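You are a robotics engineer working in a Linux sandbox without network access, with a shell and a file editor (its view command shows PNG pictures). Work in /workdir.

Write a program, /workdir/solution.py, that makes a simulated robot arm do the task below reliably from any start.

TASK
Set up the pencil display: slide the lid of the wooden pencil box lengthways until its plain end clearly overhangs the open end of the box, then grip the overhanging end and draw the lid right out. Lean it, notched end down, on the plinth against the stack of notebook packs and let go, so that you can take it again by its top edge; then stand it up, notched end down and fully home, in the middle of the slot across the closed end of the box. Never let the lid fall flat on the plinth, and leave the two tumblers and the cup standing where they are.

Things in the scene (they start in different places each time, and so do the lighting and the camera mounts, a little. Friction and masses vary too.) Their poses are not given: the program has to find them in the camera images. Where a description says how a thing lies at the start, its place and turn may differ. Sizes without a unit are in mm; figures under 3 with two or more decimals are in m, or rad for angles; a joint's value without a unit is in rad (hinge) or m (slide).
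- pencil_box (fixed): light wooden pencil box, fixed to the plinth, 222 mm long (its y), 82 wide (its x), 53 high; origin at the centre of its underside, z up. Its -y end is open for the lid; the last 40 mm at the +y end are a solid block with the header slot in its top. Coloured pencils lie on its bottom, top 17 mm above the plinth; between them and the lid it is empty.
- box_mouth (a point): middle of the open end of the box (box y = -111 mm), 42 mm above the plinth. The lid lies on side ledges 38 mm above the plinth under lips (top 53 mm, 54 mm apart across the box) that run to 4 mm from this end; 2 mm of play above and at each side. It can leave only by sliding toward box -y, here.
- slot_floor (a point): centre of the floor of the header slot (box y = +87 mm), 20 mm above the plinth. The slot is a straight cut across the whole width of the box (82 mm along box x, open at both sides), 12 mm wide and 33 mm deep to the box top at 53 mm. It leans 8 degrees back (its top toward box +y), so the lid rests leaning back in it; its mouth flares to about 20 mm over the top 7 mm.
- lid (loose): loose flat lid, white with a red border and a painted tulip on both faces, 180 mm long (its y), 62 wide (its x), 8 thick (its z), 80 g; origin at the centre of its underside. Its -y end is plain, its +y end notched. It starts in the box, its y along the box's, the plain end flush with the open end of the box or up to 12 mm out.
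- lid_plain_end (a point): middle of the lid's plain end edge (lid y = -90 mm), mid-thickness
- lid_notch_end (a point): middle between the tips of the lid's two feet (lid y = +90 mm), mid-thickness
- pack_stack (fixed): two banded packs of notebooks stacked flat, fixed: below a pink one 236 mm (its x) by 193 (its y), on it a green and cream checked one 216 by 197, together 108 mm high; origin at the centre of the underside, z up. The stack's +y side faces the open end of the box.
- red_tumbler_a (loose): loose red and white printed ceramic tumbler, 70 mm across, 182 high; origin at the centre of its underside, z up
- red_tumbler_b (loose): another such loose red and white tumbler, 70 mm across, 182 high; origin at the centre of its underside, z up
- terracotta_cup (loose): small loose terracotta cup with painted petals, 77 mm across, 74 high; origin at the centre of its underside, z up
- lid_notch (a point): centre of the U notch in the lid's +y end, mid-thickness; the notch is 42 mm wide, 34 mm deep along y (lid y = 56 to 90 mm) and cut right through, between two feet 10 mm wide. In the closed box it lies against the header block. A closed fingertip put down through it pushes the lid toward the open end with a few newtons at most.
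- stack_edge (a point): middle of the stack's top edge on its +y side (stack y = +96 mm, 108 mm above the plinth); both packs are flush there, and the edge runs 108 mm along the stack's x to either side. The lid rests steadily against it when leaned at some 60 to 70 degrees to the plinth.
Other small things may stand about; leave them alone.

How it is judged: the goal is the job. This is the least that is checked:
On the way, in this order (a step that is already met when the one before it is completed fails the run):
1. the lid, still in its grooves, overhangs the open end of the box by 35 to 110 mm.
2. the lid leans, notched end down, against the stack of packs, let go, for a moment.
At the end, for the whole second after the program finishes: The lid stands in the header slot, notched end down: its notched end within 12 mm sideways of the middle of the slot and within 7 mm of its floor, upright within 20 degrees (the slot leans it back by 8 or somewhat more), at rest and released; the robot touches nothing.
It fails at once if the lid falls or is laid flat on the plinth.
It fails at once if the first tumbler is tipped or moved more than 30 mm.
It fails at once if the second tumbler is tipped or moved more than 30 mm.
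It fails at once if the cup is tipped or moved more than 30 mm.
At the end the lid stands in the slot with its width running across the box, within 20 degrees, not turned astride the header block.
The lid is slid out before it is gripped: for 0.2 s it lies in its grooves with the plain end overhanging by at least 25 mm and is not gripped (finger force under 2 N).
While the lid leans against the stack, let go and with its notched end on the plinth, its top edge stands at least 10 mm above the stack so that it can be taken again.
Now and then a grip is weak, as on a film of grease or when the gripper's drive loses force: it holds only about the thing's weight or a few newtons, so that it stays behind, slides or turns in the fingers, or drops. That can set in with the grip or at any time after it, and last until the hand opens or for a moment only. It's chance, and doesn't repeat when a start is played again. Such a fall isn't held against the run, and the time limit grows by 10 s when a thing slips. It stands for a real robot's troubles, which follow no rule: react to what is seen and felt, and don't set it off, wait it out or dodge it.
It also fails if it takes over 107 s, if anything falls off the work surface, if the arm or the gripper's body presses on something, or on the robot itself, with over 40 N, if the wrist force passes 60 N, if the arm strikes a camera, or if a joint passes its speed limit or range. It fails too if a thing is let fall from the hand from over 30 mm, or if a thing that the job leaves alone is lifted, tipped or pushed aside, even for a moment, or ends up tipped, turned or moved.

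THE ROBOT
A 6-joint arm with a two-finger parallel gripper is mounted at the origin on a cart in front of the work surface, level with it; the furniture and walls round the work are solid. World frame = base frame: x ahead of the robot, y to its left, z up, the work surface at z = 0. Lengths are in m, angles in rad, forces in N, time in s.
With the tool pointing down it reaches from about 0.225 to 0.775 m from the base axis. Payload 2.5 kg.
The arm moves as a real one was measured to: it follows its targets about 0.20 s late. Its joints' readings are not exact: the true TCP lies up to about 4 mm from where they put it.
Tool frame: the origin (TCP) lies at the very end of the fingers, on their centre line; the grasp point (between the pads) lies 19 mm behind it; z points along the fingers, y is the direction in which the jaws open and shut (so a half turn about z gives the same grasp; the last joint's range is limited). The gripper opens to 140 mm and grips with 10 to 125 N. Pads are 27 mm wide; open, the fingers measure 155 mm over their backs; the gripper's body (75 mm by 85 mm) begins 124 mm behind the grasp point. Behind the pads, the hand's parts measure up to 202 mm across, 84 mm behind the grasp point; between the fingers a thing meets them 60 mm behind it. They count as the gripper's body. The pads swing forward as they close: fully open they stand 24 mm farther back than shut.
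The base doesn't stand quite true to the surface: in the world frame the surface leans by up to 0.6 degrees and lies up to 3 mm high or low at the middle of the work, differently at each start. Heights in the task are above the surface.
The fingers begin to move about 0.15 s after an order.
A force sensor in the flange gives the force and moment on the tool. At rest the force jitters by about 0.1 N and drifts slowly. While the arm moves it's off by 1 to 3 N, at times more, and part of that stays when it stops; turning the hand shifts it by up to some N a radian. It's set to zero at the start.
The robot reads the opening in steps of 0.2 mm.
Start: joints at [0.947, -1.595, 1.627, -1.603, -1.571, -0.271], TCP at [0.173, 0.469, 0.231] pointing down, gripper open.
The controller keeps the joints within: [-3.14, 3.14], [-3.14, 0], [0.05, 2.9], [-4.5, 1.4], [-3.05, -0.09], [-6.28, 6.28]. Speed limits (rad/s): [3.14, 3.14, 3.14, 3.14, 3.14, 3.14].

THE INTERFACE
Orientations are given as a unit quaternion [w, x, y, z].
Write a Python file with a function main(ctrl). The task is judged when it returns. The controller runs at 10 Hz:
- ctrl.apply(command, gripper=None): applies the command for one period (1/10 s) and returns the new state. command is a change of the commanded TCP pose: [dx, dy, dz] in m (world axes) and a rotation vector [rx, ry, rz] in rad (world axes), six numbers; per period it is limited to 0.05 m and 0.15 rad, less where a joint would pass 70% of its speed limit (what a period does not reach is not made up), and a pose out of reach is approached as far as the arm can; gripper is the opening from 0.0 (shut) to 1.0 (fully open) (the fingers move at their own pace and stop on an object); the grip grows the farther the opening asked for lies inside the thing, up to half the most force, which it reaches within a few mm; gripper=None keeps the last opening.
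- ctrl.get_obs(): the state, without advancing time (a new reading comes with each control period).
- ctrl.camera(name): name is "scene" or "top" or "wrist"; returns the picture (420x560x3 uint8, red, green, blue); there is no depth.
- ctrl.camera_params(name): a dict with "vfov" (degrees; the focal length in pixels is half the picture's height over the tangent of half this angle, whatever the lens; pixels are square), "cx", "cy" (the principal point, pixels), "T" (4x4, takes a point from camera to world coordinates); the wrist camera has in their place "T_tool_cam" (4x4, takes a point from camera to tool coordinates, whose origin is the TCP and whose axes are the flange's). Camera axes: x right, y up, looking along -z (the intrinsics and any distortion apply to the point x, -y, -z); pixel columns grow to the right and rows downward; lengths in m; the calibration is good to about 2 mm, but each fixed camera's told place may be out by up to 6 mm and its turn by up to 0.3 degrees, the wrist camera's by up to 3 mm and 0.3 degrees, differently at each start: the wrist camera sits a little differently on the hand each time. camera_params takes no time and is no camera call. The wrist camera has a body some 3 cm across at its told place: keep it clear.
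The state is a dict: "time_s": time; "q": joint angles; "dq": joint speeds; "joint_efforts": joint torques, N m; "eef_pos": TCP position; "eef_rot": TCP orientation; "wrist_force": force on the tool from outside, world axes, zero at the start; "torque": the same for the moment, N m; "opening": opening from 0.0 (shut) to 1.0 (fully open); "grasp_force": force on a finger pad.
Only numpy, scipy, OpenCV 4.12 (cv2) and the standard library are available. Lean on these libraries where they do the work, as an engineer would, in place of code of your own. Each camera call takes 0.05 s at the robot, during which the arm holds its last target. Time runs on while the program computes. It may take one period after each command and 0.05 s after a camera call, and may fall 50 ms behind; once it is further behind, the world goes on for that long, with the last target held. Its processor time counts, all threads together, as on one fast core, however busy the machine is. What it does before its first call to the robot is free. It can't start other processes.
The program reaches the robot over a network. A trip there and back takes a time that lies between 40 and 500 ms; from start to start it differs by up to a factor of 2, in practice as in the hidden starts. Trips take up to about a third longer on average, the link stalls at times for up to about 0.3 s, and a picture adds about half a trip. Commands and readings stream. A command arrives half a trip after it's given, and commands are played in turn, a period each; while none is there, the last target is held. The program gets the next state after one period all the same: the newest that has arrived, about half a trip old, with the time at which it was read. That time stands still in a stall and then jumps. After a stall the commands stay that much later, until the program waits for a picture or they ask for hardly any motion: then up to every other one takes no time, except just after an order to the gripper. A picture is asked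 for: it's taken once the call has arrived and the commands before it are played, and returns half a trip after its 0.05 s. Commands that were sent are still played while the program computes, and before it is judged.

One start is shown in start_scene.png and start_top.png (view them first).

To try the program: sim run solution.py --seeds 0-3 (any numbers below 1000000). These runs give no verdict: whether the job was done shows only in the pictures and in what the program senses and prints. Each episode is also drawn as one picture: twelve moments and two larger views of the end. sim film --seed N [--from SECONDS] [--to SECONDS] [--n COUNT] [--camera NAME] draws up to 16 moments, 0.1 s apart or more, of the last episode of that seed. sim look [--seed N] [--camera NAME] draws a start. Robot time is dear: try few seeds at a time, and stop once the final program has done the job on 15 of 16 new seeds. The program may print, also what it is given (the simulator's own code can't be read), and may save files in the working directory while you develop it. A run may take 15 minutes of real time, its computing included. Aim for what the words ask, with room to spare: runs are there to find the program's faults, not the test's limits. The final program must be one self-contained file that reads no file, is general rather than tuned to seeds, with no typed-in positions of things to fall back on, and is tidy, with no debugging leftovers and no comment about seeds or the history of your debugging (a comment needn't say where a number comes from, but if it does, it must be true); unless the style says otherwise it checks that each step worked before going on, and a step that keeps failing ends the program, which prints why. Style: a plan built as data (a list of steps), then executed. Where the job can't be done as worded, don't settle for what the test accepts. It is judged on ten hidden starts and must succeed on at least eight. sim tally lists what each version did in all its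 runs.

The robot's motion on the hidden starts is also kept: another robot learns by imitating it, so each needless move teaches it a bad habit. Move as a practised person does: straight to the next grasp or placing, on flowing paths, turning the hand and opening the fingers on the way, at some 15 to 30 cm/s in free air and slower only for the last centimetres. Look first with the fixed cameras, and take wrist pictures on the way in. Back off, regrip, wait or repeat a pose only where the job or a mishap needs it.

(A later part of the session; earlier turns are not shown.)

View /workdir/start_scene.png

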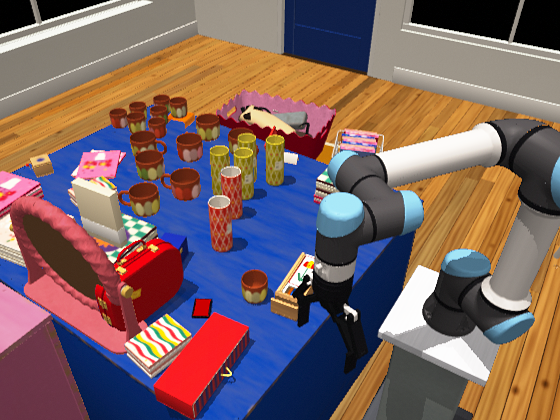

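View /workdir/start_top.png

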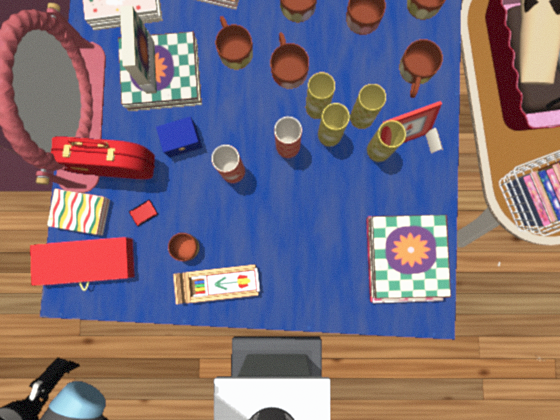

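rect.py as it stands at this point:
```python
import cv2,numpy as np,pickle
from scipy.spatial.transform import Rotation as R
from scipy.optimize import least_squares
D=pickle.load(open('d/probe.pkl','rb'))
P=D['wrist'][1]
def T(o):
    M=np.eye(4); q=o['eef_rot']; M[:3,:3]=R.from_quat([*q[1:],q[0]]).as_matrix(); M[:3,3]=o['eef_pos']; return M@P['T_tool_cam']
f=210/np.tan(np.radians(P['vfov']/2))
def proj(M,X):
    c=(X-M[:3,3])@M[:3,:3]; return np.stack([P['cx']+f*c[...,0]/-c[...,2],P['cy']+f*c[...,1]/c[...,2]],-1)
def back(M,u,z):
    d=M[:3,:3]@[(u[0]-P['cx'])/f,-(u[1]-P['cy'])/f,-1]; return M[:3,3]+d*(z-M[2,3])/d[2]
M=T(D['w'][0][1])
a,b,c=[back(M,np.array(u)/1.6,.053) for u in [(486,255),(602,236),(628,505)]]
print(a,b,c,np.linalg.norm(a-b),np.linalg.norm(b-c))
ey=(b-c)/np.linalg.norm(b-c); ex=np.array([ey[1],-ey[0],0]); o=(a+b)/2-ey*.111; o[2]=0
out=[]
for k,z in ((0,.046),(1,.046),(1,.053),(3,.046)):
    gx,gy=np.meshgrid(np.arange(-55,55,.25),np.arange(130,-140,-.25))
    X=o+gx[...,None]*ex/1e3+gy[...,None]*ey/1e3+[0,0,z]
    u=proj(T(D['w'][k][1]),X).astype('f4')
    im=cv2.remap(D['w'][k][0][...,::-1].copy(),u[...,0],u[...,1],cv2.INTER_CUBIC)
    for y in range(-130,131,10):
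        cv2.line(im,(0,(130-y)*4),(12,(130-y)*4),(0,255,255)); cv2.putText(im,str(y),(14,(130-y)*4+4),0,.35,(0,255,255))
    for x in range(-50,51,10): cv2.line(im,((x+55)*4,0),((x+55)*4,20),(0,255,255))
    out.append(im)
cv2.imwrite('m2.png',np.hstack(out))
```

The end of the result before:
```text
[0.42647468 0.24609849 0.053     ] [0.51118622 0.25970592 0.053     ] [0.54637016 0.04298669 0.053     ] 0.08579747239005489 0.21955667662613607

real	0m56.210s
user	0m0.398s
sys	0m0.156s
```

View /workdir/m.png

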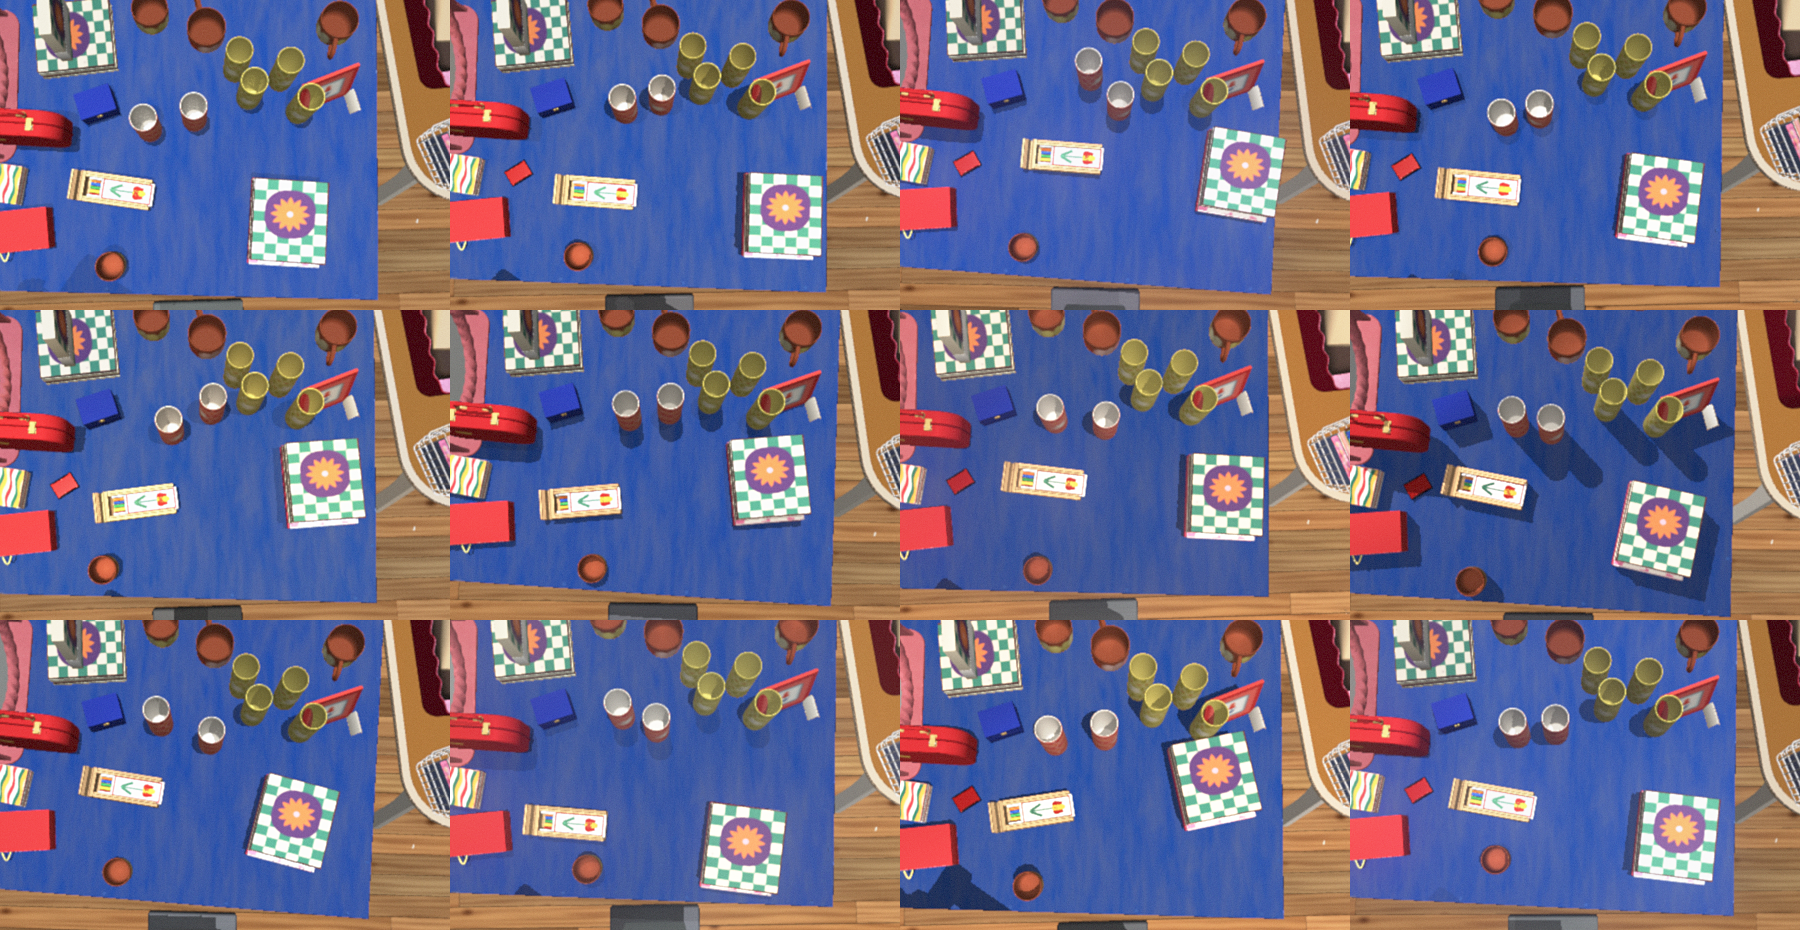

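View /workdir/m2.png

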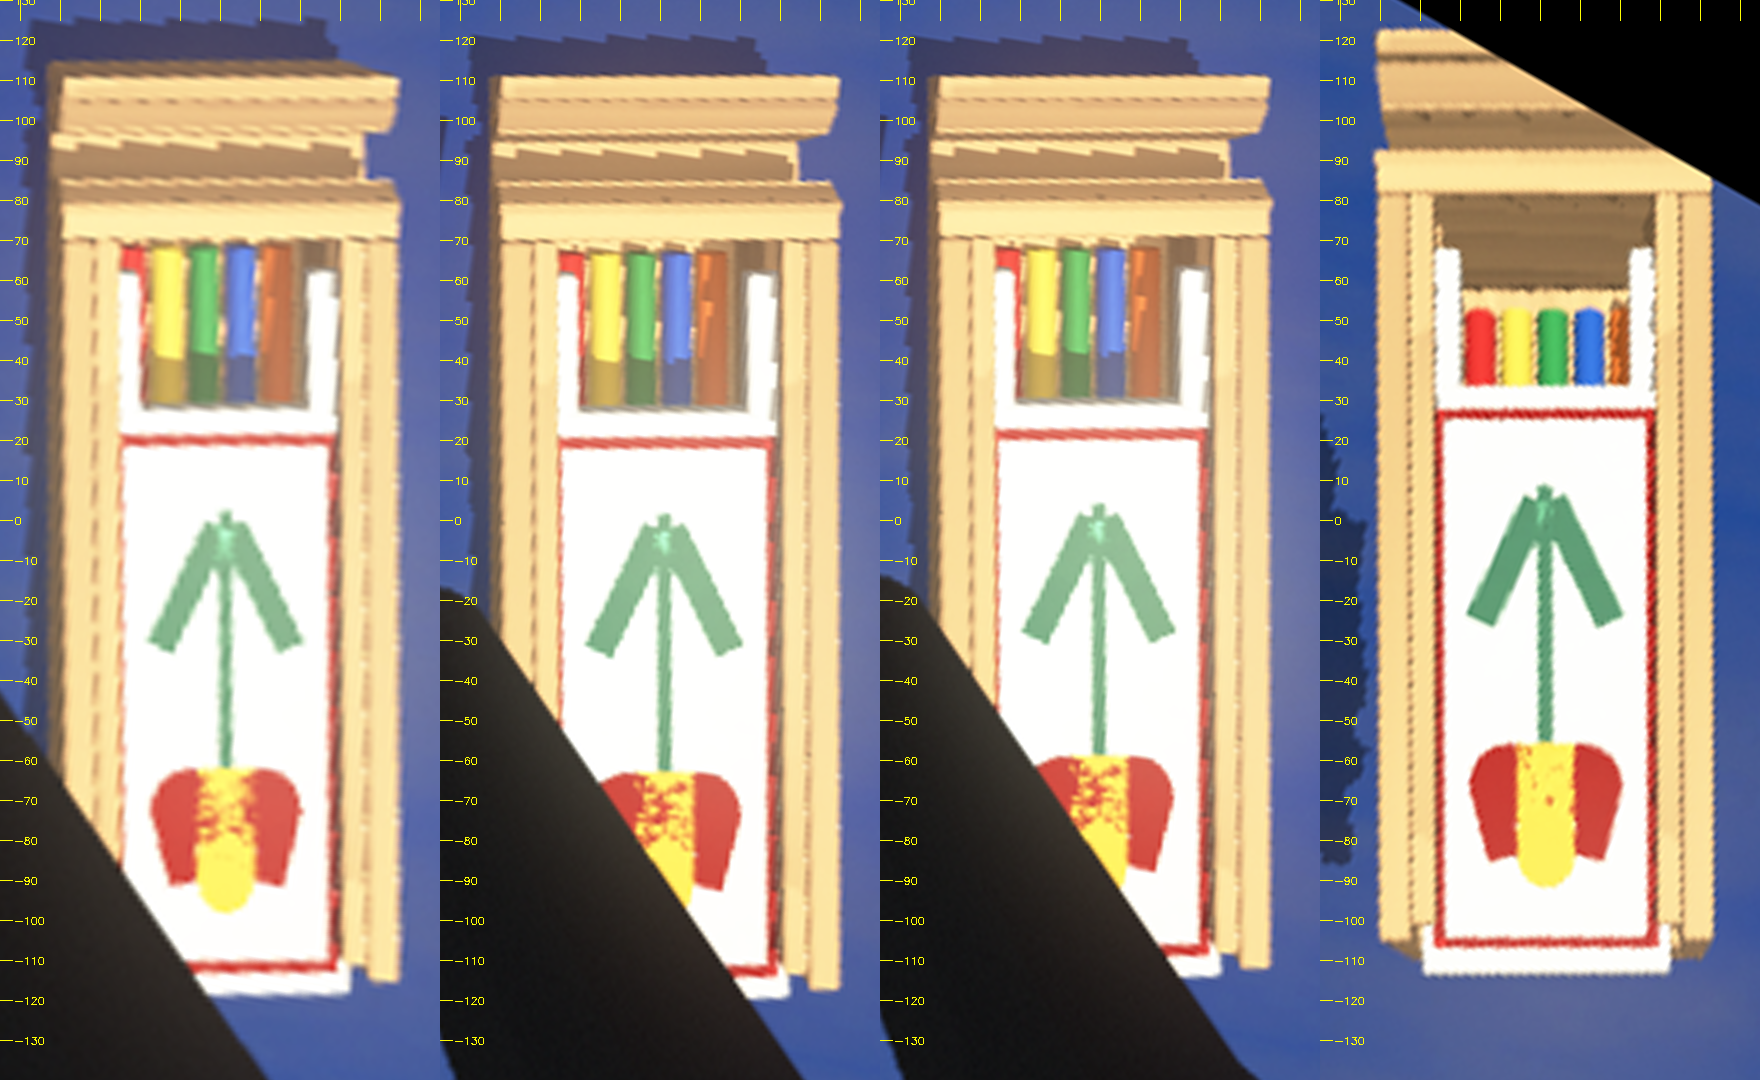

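```bash
cd /workdir; cat > p1.py <<'E'
"""Pencil display: slide the lid out of its box, lean it on the stack, stand it in the header slot.

Lengths are in metres, angles in radians, poses are 4x4 matrices. Lid poses have their
origin at the lid's centre, mid-thickness, with z out of the face that is turned upward.
"""
from collections import namedtuple
from itertools import product

import cv2
import numpy as np
from scipy.ndimage import gaussian_filter1d, uniform_filter1d
from scipy.optimize import least_squares
from scipy.spatial.transform import Rotation

cv2.setNumThreads(1)
MM = 1e-3
DEG = np.pi / 180

# ---------------------------------------------------------------- the things and the hand
BOX_HALF_WIDTH, BOX_HALF_LENGTH, BOX_TOP = 41 * MM, 111 * MM, 53 * MM
BLOCK_FACE = 71 * MM            # box y at which the header block begins
GROOVE_HEIGHT = 42 * MM         # of the lid's mid-plane
SLOT_Y, SLOT_FLOOR, SLOT_LEAN = 87 * MM, 20 * MM, 8 * DEG
LID_HALF_LENGTH, LID_WIDTH, LID_THICKNESS = 90 * MM, 62 * MM, 8 * MM
NOTCH_BOTTOM = 56 * MM
STACK_TOP, STACK_SIZE = 108 * MM, (216 * MM, 197 * MM)
FULL_OPENING, PAD_HALF_WIDTH, PAD_THICKNESS = 140 * MM, 13.5 * MM, 7.5 * MM
PAD_SWING = 24 * MM             # how far the pads stand back when fully open

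# The print on the lid, in mm of the lid's frame.
BORDER_X, BORDER_Y = 26.3, (-83.0, 49.0)
STEM_Y = (-33.0, 31.0)
LEAF = ((2.0, 27.5), (16.5, -2.5))
PETAL = ((7, -33), (15, -34), (19, -43), (15, -62), (7, -60))
LEAVES_CENTRE, BLOOM_CENTRE = 10.0, -53.0


class Mishap(Exception):
    """A step did not work."""


# ---------------------------------------------------------------- poses
def shift(x=0.0, y=0.0, z=0.0):
    pose = np.eye(4)
    pose[:3, 3] = x, y, z
    return pose


def turn(x=0.0, y=0.0, z=0.0):
    """The pose of a rotation vector."""
    pose = np.eye(4)
    pose[:3, :3] = cv2.Rodrigues(np.array([x, y, z], float))[0]
    return pose


def inv(pose):
    return np.linalg.inv(pose)


def carry(pose, points):
    return np.asarray(points) @ pose[:3, :3].T + pose[:3, 3]


def heading(direction):
    """The turn about the vertical that takes +y to the given direction."""
    return np.arctan2(-direction[0], direction[1])


def steepness(lid):
    """The lid's angle to the plinth, positive with the notched end down."""
    return np.arctan2(-lid[2, 1], lid[2, 2])


def tool_pose(obs):
    pose = shift(*obs["eef_pos"])
    pose[:3, :3] = Rotation.from_quat(np.roll(obs["eef_rot"], -1)).as_matrix()
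    return pose


# ---------------------------------------------------------------- pictures
class View:
    """A picture together with the pose of the camera that took it."""

    def __init__(self, image, params, pose):
        self.rgb = image.astype(np.float32)
        self.pose = pose
        self.focal = image.shape[0] / 2 / np.tan(params["vfov"] * DEG / 2)
        self.centre = np.array([params["cx"], params["cy"]])
        r, g, b = cv2.split(self.rgb)
        value = np.maximum(np.maximum(r, g), b)
        scale = 1 / np.maximum(value, 70)
        self.maps = {
            "red": (r - np.maximum(g, b)) * scale,
            "green": (g - np.maximum(r, b)) * scale,
            "yellow": (np.minimum(r, g) - b) * scale,
            "warm": (r - b) / 255,
            "dark": -np.minimum(value, 160) / 255,
        }
        self.tint = cv2.merge([r * scale, g * scale, b * scale, (value > 70).astype(np.float32)])

    def project(self, points):
        local = (points - self.pose[:3, 3]) @ self.pose[:3, :3]
        depth = np.maximum(-local[..., 2:], 1e-3)
        return self.centre + self.focal * local[..., :2] * (1, -1) / depth

    def point_at(self, pixel, height):
        """Where the ray through a pixel meets a level plane."""
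        x, y = (pixel - self.centre) / self.focal
        ray = self.pose[:3, :3] @ (x, -y, -1)
        return self.pose[:3, 3] + ray * (height - self.pose[2, 3]) / ray[2]

    def blobs(self, name, level):
        """Centres of the patches of one colour."""
        mask = (self.maps[name] > level).astype(np.uint8)
        _, _, stats, centres = cv2.connectedComponentsWithStats(mask)
        return centres[1:][stats[1:, cv2.CC_STAT_AREA] >= 6]


def sample(image, pixels):
    return cv2.remap(image, pixels.astype(np.float32), None, cv2.INTER_LINEAR)


# A straight feature of a thing. It is a painted stripe if it has a width, otherwise an
# outline across which the colour map drops going away from the point `inside`.
Line = namedtuple("Line", "start end colour width inside", defaults=(0.0, (0.0, 0.0, 0.0)))


def trace(view, pose, line, reach):
    """Search across a line; returns the model points found, their pixels and the normal."""
    ends = view.project(carry(pose, [line.start, line.end]))
    length = np.linalg.norm(ends[1] - ends[0])
    points = np.linspace(line.start, line.end, int(np.clip(length / 2.5, 3, 40)))
    pixels = view.project(carry(pose, points))
    normal = (ends[1] - ends[0])[::-1] * (1, -1) / max(length, 1e-6)
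    if normal @ (ends[0] - view.project(carry(pose, line.inside))) < 0:
        normal = -normal
    sigma = 0.8
    if line.width:
        across = np.cross(np.subtract(line.end, line.start), (0, 0, 1))
        beside = line.start + across * line.width / np.linalg.norm(across)
        sigma = np.clip(0.45 * abs(normal @ (view.project(carry(pose, beside)) - ends[0])), 0.8, 8)
    margin = int(6 * sigma) + 1
    offsets = np.arange(-2 * reach - margin, 2 * reach + margin + 1) / 2
    profiles = sample(view.maps[line.colour], pixels[:, None] + offsets[:, None] * normal)
    order = 2 if line.width else 1
    response = -gaussian_filter1d(profiles, 2 * sigma, axis=1, order=order) * (2 * sigma) ** order
    rows = np.arange(len(points))
    peak = response[:, margin:-margin].argmax(axis=1) + margin
    before, best, after = (response[rows, peak + k] for k in (-1, 0, 1))
    found = (best > 0.03) & (best > before) & (best >= after)
    if line.colour == "warm":       # only where wood borders on the blue plinth
        found &= (profiles[rows, peak - 4] > 0.05) & (profiles[rows, peak + 4] < -0.05)
    fraction = (before - after) / np.minimum(2 * (before - 2 * best + after), -1e-9)
    hits = pixels + (offsets[peak] + fraction / 2)[:, None] * normal
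    return points[found], hits[found], np.tile(normal, (found.sum(), 1)), len(points)


def fit(view, guess, lines, spread, reaches=(6, 3, 2)):
    """Refine a pose until its lines lie on the picture's.

    `spread` is the uncertainty of the guess in its own axes (mm, mm, mm, deg, deg, deg).
    Returns the pose and the share of the lines that it explains.
    """
    spread = np.array(spread) * (MM, MM, MM, DEG, DEG, DEG)

    def posed(x):
        return guess @ shift(*x[:3] * spread[:3]) @ turn(*x[3:6] * spread[3:])

    x = np.zeros(7)     # the pose's change, and the pixels by which glare widens an outline
    for reach in reaches:
        points, hits, normals, counts = zip(*(trace(view, posed(x), line, reach) for line in lines))
        outline = np.concatenate([np.full(len(p), not l.width) for p, l in zip(points, lines)])
        points, hits, normals = map(np.concatenate, (points, hits, normals))
        if len(points) < 10:
            return guess, 0.0

        def misfit(x):
            gaps = ((view.project(carry(posed(x), points)) - hits) * normals).sum(axis=1)
            return gaps + 0.5 * x[6] * outline

        def residuals(x):
            gaps = misfit(x)
            return np.r_[gaps / (1 + (2 * gaps) ** 2) ** 0.3, x]

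        x = least_squares(residuals, x, method="lm", xtol=1e-3, ftol=1e-3, x_scale=1.0).x
    return posed(x), (np.abs(misfit(x)) < 1).sum() / sum(counts)


def lid_lines(with_sides):
    """The stripes of the lid's print. In the box the lips half hide the border's sides."""
    def stripe(start, end, colour, width):
        return Line(np.r_[start, 4] * MM, np.r_[end, 4] * MM, colour, width * MM)

    lines = [stripe((-22, y), (22, y), "red", 2.5) for y in BORDER_Y]
    lines.append(stripe((0, STEM_Y[0] + 3), (0, 5), "green", 3))
    for side in (-1, 1):
        root, tip = np.array(LEAF) * (side, 1)
        lines.append(stripe(root + 0.45 * (tip - root), root + 0.9 * (tip - root), "green", 7))
        if with_sides:
            x = side * BORDER_X
            lines.append(stripe((x, BORDER_Y[0] + 4), (x, BORDER_Y[1] - 4), "red", 2.5))
    return lines


def box_lines(view, box):
    """The box's outline: on each side the top edge, or the bottom one if that side shows."""
    eye = carry(inv(box), view.pose[:3, 3])
    half_x, half_y, middle = BOX_HALF_WIDTH, BOX_HALF_LENGTH, (0, 0, BOX_TOP / 2)
    lines = []
    for side in (-1, 1):
        z = 0 if side * eye[0] > half_x else BOX_TOP
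        lines.append(Line((side * half_x, 5 * MM - half_y, z), (side * half_x, BLOCK_FACE, z),
                          "warm", inside=middle))
    z = 0 if eye[1] > half_y else BOX_TOP
    lines.append(Line((4 * MM - half_x, half_y, z), (half_x - 4 * MM, half_y, z), "warm", inside=middle))
    return lines


def finger_lines():
    """The outlines of the fully open pads, in the tool frame."""
    lines = []
    for side in (-1, 1):
        inner, outer = side * FULL_OPENING / 2, side * (FULL_OPENING / 2 + PAD_THICKNESS)
        x, tip = PAD_HALF_WIDTH, -PAD_SWING
        edges = [((x, inner + side * 2 * MM, tip), (x, outer - side * 2 * MM, tip)),
                 ((x - 2 * MM, inner, tip), (2 * MM - x, inner, tip)),
                 ((-x, inner, tip - 4 * MM), (-x, inner, tip - 35 * MM)),
                 ((x, outer, tip - 4 * MM), (x, outer, tip - 35 * MM))]
        lines += [Line(*edge, "dark", inside=(0, inner, tip - 20 * MM)) for edge in edges]
    return lines


def paint_lid():
    """Points on the lid's face and the tints to be expected there."""
    canvas = np.ones((180, 62, 3), np.float32)
    red, green, yellow = (1, 0.3, 0.3), (0.6, 1, 0.7), (1, 0.93, 0.35)

    def pixel(x, y):
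        return round(x + 30.5), round(y + 89.5)

    cv2.rectangle(canvas, pixel(-BORDER_X, BORDER_Y[0]), pixel(BORDER_X, BORDER_Y[1]), red, 1)
    cv2.line(canvas, pixel(0, STEM_Y[0]), pixel(0, STEM_Y[1]), green, 2)
    cv2.rectangle(canvas, pixel(-7, -67), pixel(7, STEM_Y[0]), yellow, cv2.FILLED)
    for side in (-1, 1):
        cv2.line(canvas, *(pixel(side * x, y) for x, y in LEAF), green, 6)
        cv2.fillPoly(canvas, [np.array([pixel(side * x, y) for x, y in PETAL])], red)
    canvas = cv2.GaussianBlur(canvas, (0, 0), 2)
    grid = np.array(list(product(np.linspace(-22.5, 22.5, 12), np.arange(-86.5, 54, 4))))
    tints = sample(canvas, grid[None] + (30.5, 89.5))[0]
    return (np.c_[grid, np.full(len(grid), 4)] * MM).astype(np.float32), tints


FACE_POINTS, FACE_TINTS = paint_lid()


def best_match(view, guesses):
    """The guess at the lid's pose whose print correlates best with the picture, and how well."""
    poses = np.array(guesses, np.float32)
    points = FACE_POINTS @ poses[:, :3, :3].transpose(0, 2, 1) + poses[:, None, :3, 3]
    seen = sample(cv2.GaussianBlur(view.tint, (0, 0), 1), view.project(points))
    weight = (seen[..., 3] > 0.9).astype(np.float32)        # not hidden by the black hand
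    count = weight.sum(axis=1) + 1e-6
    tints = seen[..., :3] * weight[..., None]
    seen_sum, model_sum = tints.sum(axis=1), weight @ FACE_TINTS
    flat = tints.reshape(len(poses), -1)
    cross = flat @ FACE_TINTS.ravel() - (seen_sum * model_sum).sum(axis=1) / count
    seen_power = (flat ** 2).sum(axis=1) - (seen_sum ** 2).sum(axis=1) / count
    model_power = weight @ (FACE_TINTS ** 2).sum(axis=1) - (model_sum ** 2).sum(axis=1) / count
    score = cross / np.sqrt(np.maximum(seen_power * model_power, 1e-3))
    score *= np.minimum(1, count / (0.7 * len(FACE_POINTS)))
    return guesses[score.argmax()], score.max()


def tulip_guesses(view, rests):
    """Lid poses that put the print on a green and a yellow patch of the picture.

    `rests` lists the ways the lid may lie, as (height of its centre, steepness).
    """
    guesses = []
    span = (LEAVES_CENTRE - BLOOM_CENTRE) * MM
    greens, yellows = view.blobs("green", 0.05), view.blobs("yellow", 0.42)
    for height, angle in rests:
        leaves, blooms = (
            np.reshape([view.point_at(p, height - y * MM * np.sin(angle) + 4 * MM * np.cos(angle))
                        for p in pixels], (-1, 3))
            for pixels, y in ((greens, LEAVES_CENTRE), (yellows, BLOOM_CENTRE)))
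        distances = np.linalg.norm(leaves[:, None] - blooms, axis=2)
        for i, j in np.argwhere(np.abs(distances - span) < 0.2 * span):
            guesses.append(shift(*leaves[i]) @ turn(z=heading(leaves[i] - blooms[j])) @ turn(x=-angle)
                           @ shift(y=-LEAVES_CENTRE * MM, z=-4 * MM))
    return guesses


def find_stack(view, box):
    """The frame at the foot of the stack's side that faces the box, y toward the box."""
    r, g, b = cv2.split(view.rgb)
    squares = ((g - r > 0.2 * g) & (g > b)).astype(np.uint8)
    squares = cv2.morphologyEx(squares, cv2.MORPH_OPEN, np.ones((3, 3)))
    count, labels = cv2.connectedComponents(cv2.dilate(squares, np.ones((13, 13))))
    for label in range(1, count):
        pixels = np.argwhere((labels == label) & (squares > 0))[:, ::-1]
        rim = [view.point_at(p, STACK_TOP)[:2] for p in cv2.convexHull(pixels.astype(np.int32))[:, 0]]
        centre, size, angle = cv2.minAreaRect(np.float32(rim))
        ahead = carry(inv(box), (*centre, 0))[1] < -BOX_HALF_LENGTH
        if ahead and np.allclose(sorted(size), sorted(STACK_SIZE), atol=15 * MM):
            box_yaw = heading(box[:3, 1])
            yaw = box_yaw + (angle * DEG - box_yaw + np.pi / 4) % (np.pi / 2) - np.pi / 4
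            return shift(*centre) @ turn(z=yaw) @ shift(y=STACK_SIZE[1] / 2)
    raise Mishap("the stack of packs is not to be seen")
E
cat > t1.py <<'E'
exec(open('p1.py').read())
import pickle,time
np.set_printoptions(precision=4,suppress=True,linewidth=150)
D=pickle.load(open('d/probe.pkl','rb'))
def draw(view,items,k=3):
    im=cv2.resize(view.rgb[...,::-1].astype('u1'),None,fx=k,fy=k,interpolation=cv2.INTER_CUBIC)
    for pose,lines in items:
        for l in lines:
            a,b=(view.project(carry(pose,[l.start,l.end]))+.5)*k-.5
            cv2.line(im,tuple((a*16).astype(int)),tuple((b*16).astype(int)),(255,0,255),1,cv2.LINE_AA,4)
    return im
if __name__=='__main__':
  P=D['top'][1]
  for i in [0,1,2,3]+list(range(6,18)):
    im=cv2.imread(f'pics/look_{i}.png' if i else 'start_top.png')[...,::-1]
    t=time.time()
    v=View(im,P,P['T']); g=tulip_guesses(v,[(.042,0)]); lid,s=best_match(v,g)
    box0=lid@shift(y=.027,z=-.042)
    box,q=fit(v,box0,box_lines(v,box0),(5,8,0,0,0,5))
    st=find_stack(v,box)
    print(i,len(g),round(s,2),round(q,2),box[:3,3],round(heading(box[:3,1])/DEG,1),(inv(box)@lid)[:2,3],(inv(box)@st)[:2,3],round(heading((inv(box)@st)[:3,1])/DEG,1),round(time.time()-t,3))
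  P=D['wrist'][1]
  v=View(D['wrist'][0],P,P['T_tool_cam'])
  f,q=fit(v,np.eye(4),finger_lines(),(3,3,3,.3,.3,.3)); print(f,q)
  cv2.imwrite('m.png',draw(v,[(f,finger_lines())],4)[850:1400,200:1900])
E
python3 t1.py
```

View /workdir/m.png

```text
0 4 0.93 1.0 [0.3843 0.1619 0.    ] 5.2 [ 0.0007 -0.0242] [ 0.0286 -0.4222] -4.2 0.058
1 4 0.91 1.0 [0.4837 0.1513 0.    ] 9.2 [-0.0003 -0.0303] [-0.0095 -0.3988] 2.9 0.108
2 4 0.9 1.0 [0.589 0.198 0.   ] -8.9 [-0.    -0.023] [-0.0227 -0.3988] 1.3 0.045
3 4 0.89 1.0 [0.5977 0.0859 0.    ] 1.0 [-0.0011 -0.0241] [-0.0144 -0.3843] -1.2 0.037
6 5 0.86 1.0 [0.5351 0.2292 0.    ] -9.2 [ 0.0001 -0.0311] [-0.0221 -0.3854] 4.6 0.045
7 4 0.88 1.0 [0.5265 0.1358 0.    ] -5.4 [-0.0007 -0.0231] [-0.024  -0.4065] 2.4 0.072
8 4 0.87 1.0 [0.6235 0.0878 0.    ] -5.6 [ 0.0007 -0.0212] [ 0.0001 -0.3849] -4.7 0.063
9 4 0.91 1.0 [0.5421 0.1817 0.    ] -6.6 [-0.0004 -0.0215] [ 0.0201 -0.3926] -2.2 0.061
10 5 0.9 1.0 [0.5238 0.1624 0.    ] 6.1 [ 0.0009 -0.0248] [-0.0002 -0.4097] -2.2 0.062
11 6 0.88 1.0 [0.5277 0.1742 0.    ] 3.7 [ 0.0012 -0.0171] [ 0.0232 -0.4087] -0.1 0.065
Traceback (most recent call last):
  File "/workdir/t1.py", line 20, in <module>
    st=find_stack(v,box)
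  File "<string>", line 309, in find_stack
Mishap: the stack of packs is not to be seen
```

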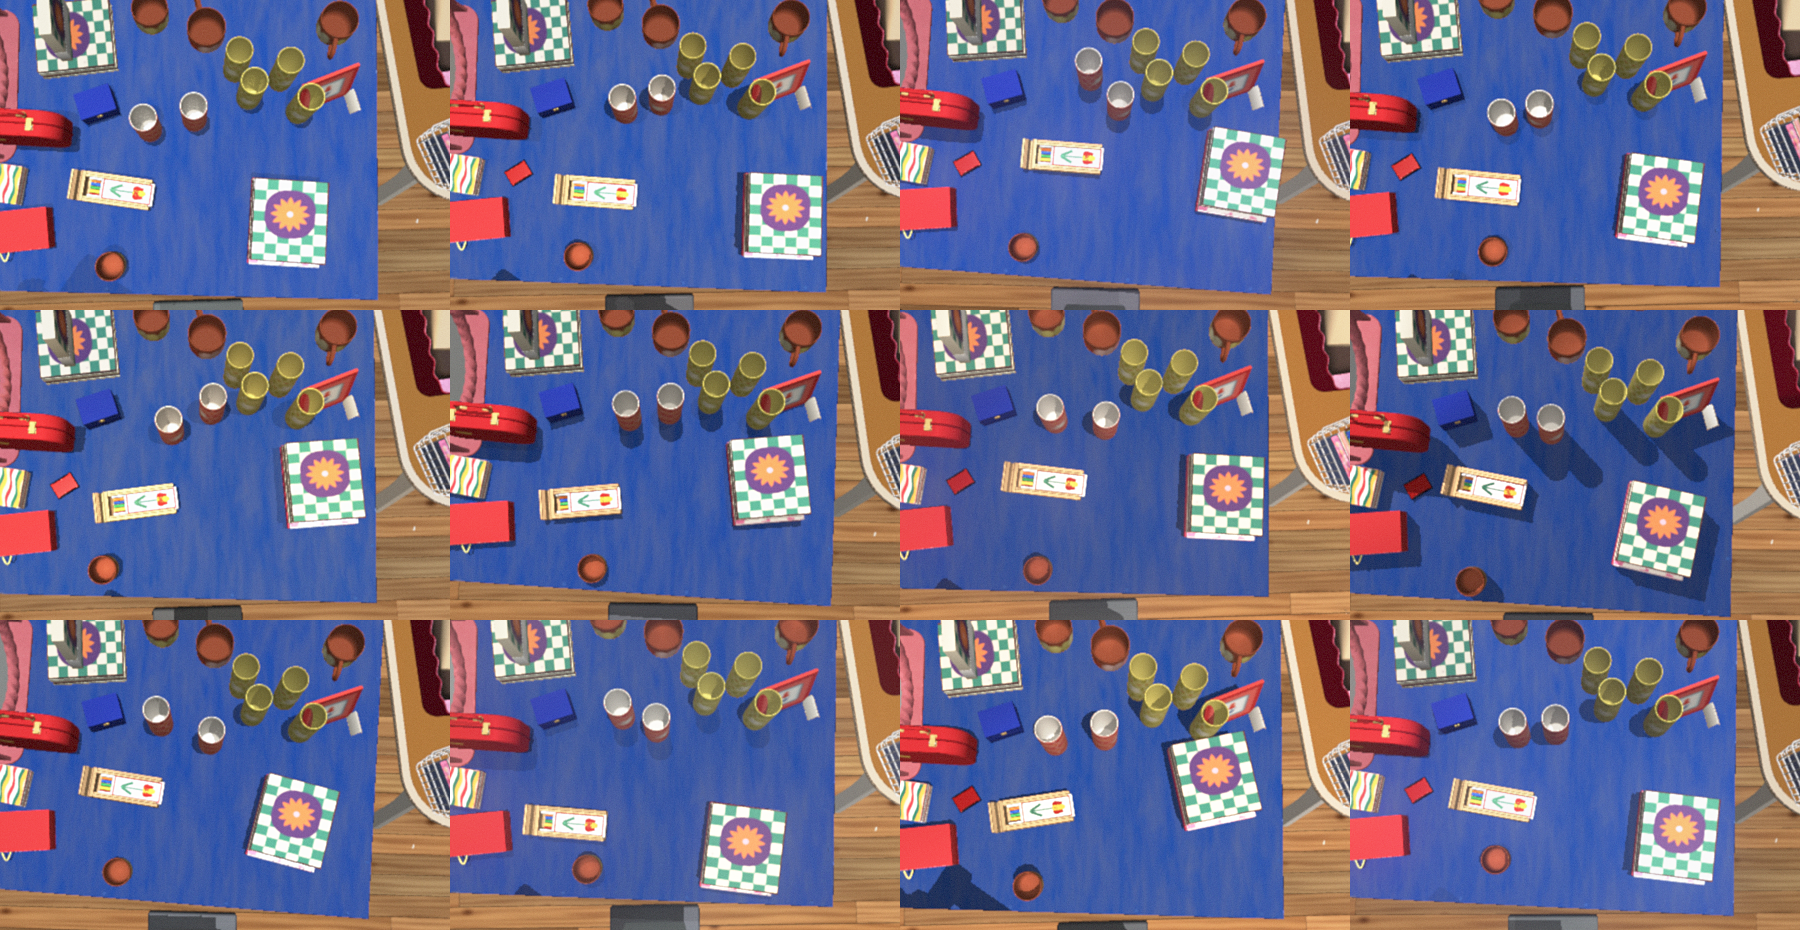

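```bash
cd /workdir; cat > t2.py <<'E'
exec(open('p1.py').read())
out=[]
for i in range(6,18):
    im=cv2.imread(f'pics/look_{i}.png')[140:340,310:490]; b,g,r=cv2.split(im.astype('f4'))
    m=((g-r>.2*g)&(g>b)); m2=(g-r>.12*g)&(g-b>.02*g)
    if i in(6,12,13): print(im[m].mean(0))
    out.append(np.vstack([im,np.dstack([m*255]*3),np.dstack([m2*255]*3)]).astype('u1'))
cv2.imwrite('m.png',np.hstack(out[2:]))
E
python3 t2.py
```

View /workdir/m.png

```text
[176.03667954 208.13384813 121.66731017]
[148.99493488 177.2431259  107.83068017]
[146.7571885  171.7686901  101.52332268]
```

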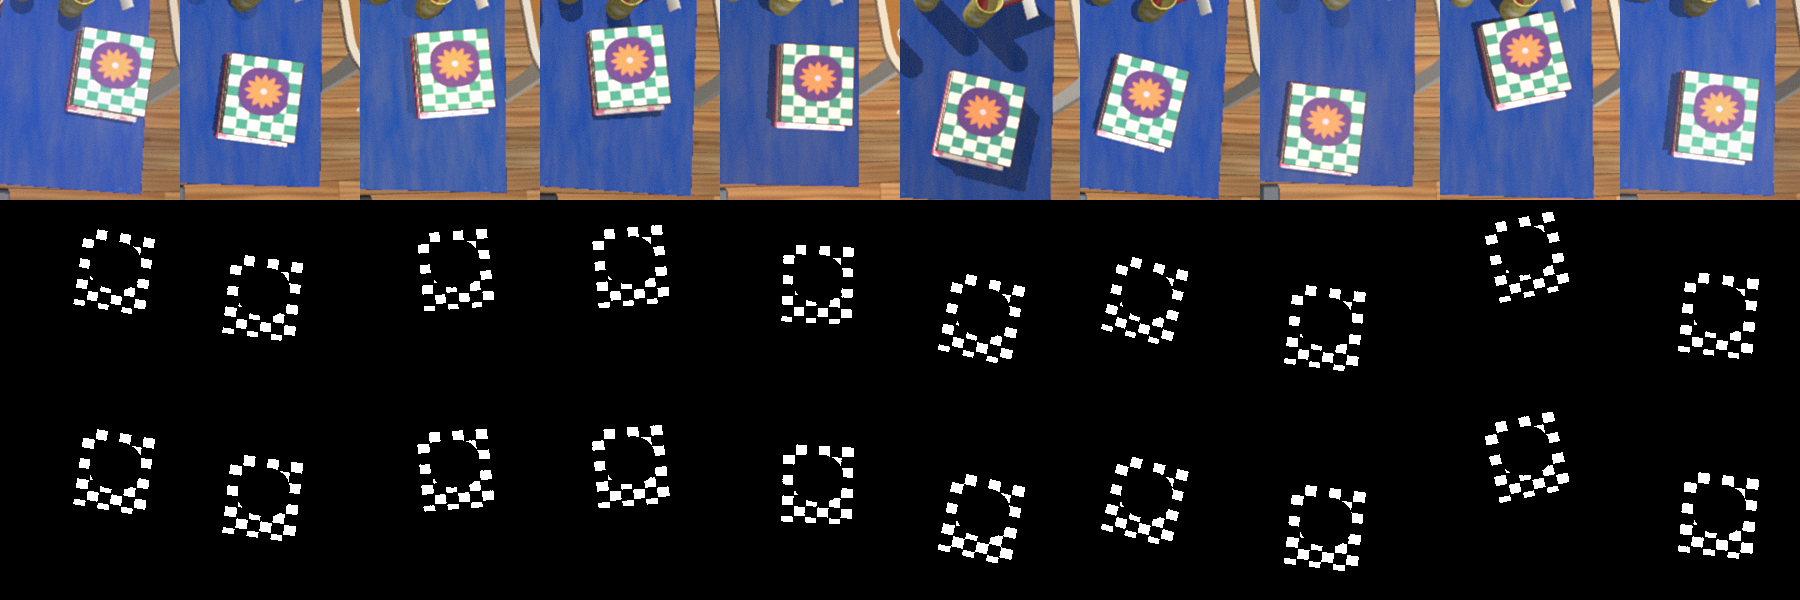

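```bash
cd /workdir; sed -i 's/np.ones((13, 13))/np.ones((23, 23))/; s/(g - r > 0.2 \* g)/(g - r > 0.17 * g)/' p1.py; python3 t1.py
```

View /workdir/m.png

```text
0 4 0.93 1.0 [0.3843 0.1619 0.    ] 5.2 [ 0.0007 -0.0242] [ 0.0285 -0.4217] -4.2 0.252
1 4 0.91 1.0 [0.4837 0.1513 0.    ] 9.2 [-0.0003 -0.0303] [-0.01   -0.3988] 3.1 0.172
2 4 0.9 1.0 [0.589 0.198 0.   ] -8.9 [-0.    -0.023] [-0.0225 -0.3987] 1.3 0.07
3 4 0.89 1.0 [0.5977 0.0859 0.    ] 1.0 [-0.0011 -0.0241] [-0.0145 -0.3839] -1.2 0.06
6 5 0.86 1.0 [0.5351 0.2292 0.    ] -9.2 [ 0.0001 -0.0311] [-0.022  -0.3854] 4.5 0.077
7 4 0.88 1.0 [0.5265 0.1358 0.    ] -5.4 [-0.0007 -0.0231] [-0.024  -0.4064] 2.4 0.099
8 4 0.87 1.0 [0.6235 0.0878 0.    ] -5.6 [ 0.0007 -0.0212] [ 0.0006 -0.385 ] -4.9 0.064
9 4 0.91 1.0 [0.5421 0.1817 0.    ] -6.6 [-0.0004 -0.0215] [ 0.0203 -0.3923] -2.3 0.069
10 5 0.9 1.0 [0.5238 0.1624 0.    ] 6.1 [ 0.0009 -0.0248] [-0.0005 -0.4096] -2.2 0.059
11 6 0.88 1.0 [0.5277 0.1742 0.    ] 3.7 [ 0.0012 -0.0171] [ 0.0225 -0.4083] 0.2 0.068
Traceback (most recent call last):
  File "/workdir/t1.py", line 20, in <module>
    st=find_stack(v,box)
  File "<string>", line 309, in find_stack
Mishap: the stack of packs is not to be seen
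```

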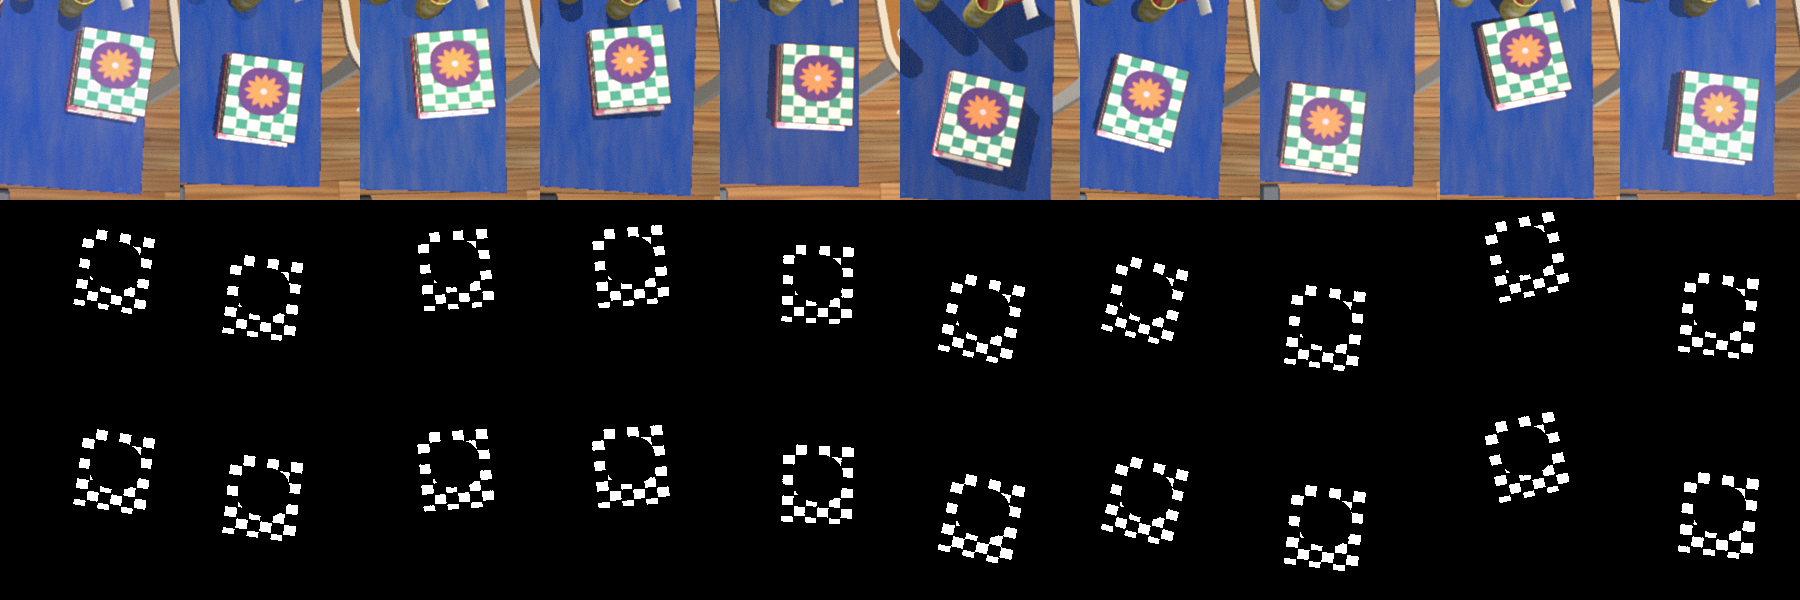

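```bash
cd /workdir; sed 's/^        ahead = carry/        print("   ",np.round(centre,3),np.round(size,3),round(angle))\n        ahead = carry/' p1.py > /tmp/p1d.py; sed "s#'p1.py'#'/tmp/p1d.py'#" t1.py > /tmp/t1d.py; python3 /tmp/t1d.py 2>&1 | tail -32
```

```text
    [0.973 0.289] [0.177 0.196] 5
    [ 0.59  -0.397] [0.187 0.205] 90
3 4 0.89 1.0 [0.5977 0.0859 0.    ] 1.0 [-0.0011 -0.0241] [-0.0145 -0.3839] -1.2 0.04
    [1.14  0.125] [0.005 0.003] 89
    [0.943 0.313] [0.178 0.198] 5
    [0.563 0.507] [0.096 0.088] 70
    [ 0.443 -0.246] [0.189 0.209] 85
6 5 0.86 1.0 [0.5351 0.2292 0.    ] -9.2 [ 0.0001 -0.0311] [-0.022  -0.3854] 4.5 0.049
    [0.955 0.293] [0.173 0.193] 5
    [ 0.459 -0.365] [0.185 0.202] 87
7 4 0.88 1.0 [0.5265 0.1358 0.    ] -5.4 [-0.0007 -0.0231] [-0.024  -0.4064] 2.4 0.066
    [0.983 0.284] [0.175 0.193] 2
    [ 0.569 -0.392] [0.186 0.205] 80
8 4 0.87 1.0 [0.6235 0.0878 0.    ] -5.6 [ 0.0007 -0.0212] [ 0.0006 -0.385 ] -4.9 0.045
    [0.99  0.328] [0.183 0.203] 5
    [0.607 0.523] [0.097 0.088] 67
    [ 0.502 -0.308] [0.19  0.208] 81
9 4 0.91 1.0 [0.5421 0.1817 0.    ] -6.6 [-0.0004 -0.0215] [ 0.0203 -0.3923] -2.3 0.044
    [0.953 0.306] [0.175 0.195] 5
    [ 0.574 -0.343] [0.205 0.185] 4
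10 5 0.9 1.0 [0.5238 0.1624 0.    ] 6.1 [ 0.0009 -0.0248] [-0.0005 -0.4096] -2.2 0.044
    [0.97  0.266] [0.172 0.193] 4
    [ 0.583 -0.33 ] [0.204 0.187] 4
11 6 0.88 1.0 [0.5277 0.1742 0.    ] 3.7 [ 0.0012 -0.0171] [ 0.0225 -0.4083] 0.2 0.047
    [0.964 0.319] [0.175 0.195] 5
    [ 0.536 -0.347] [0.183 0.201] 87
    [0.582 0.153] [0.063 0.008] 86
Traceback (most recent call last):
  File "/tmp/t1d.py", line 20, in <module>
    st=find_stack(v,box)
  File "<string>", line 310, in find_stack
Mishap: the stack of packs is not to be seen
```

```bash
cd /workdir; sed -i 's/atol=15 \* MM/atol=30 * MM/' p1.py; python3 t1.py | tail -12
```

View /workdir/m.png

```text
10 5 0.9 1.0 [0.5238 0.1624 0.    ] 6.1 [ 0.0009 -0.0248] [-0.0005 -0.4096] -2.2 0.053
11 6 0.88 1.0 [0.5277 0.1742 0.    ] 3.7 [ 0.0012 -0.0171] [ 0.0225 -0.4083] 0.2 0.042
12 8 0.88 0.98 [0.5845 0.1393 0.    ] -7.8 [ 0.     -0.0259] [ 0.0108 -0.3905] 4.3 0.039
13 5 0.88 1.0 [0.5675 0.1635 0.    ] -12.5 [-0.001  -0.0188] [-0.0128 -0.3834] -1.3 0.058
14 4 0.88 0.98 [0.5971 0.1993 0.    ] -10.3 [-0.0001 -0.0248] [-0.008  -0.3727] -5.1 0.05
15 7 0.88 1.0 [0.4991 0.2172 0.    ] -5.9 [-0.0009 -0.0237] [-0.0212 -0.383 ] -2.3 0.051
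16 11 0.92 1.0 [0.5285 0.1731 0.    ] 7.7 [-0.0001 -0.0272] [ 0.0077 -0.4016] 3.5 0.048
17 4 0.88 1.0 [0.5583 0.1442 0.    ] -11.1 [ 0.0001 -0.027 ] [-0.0129 -0.4037] 3.9 0.048
[[ 1.      0.0017  0.0007 -0.0025]
 [-0.0017  1.      0.     -0.0026]
 [-0.0007 -0.      1.      0.0005]
 [ 0.      0.      0.      1.    ]] 0.9876543209876543
```

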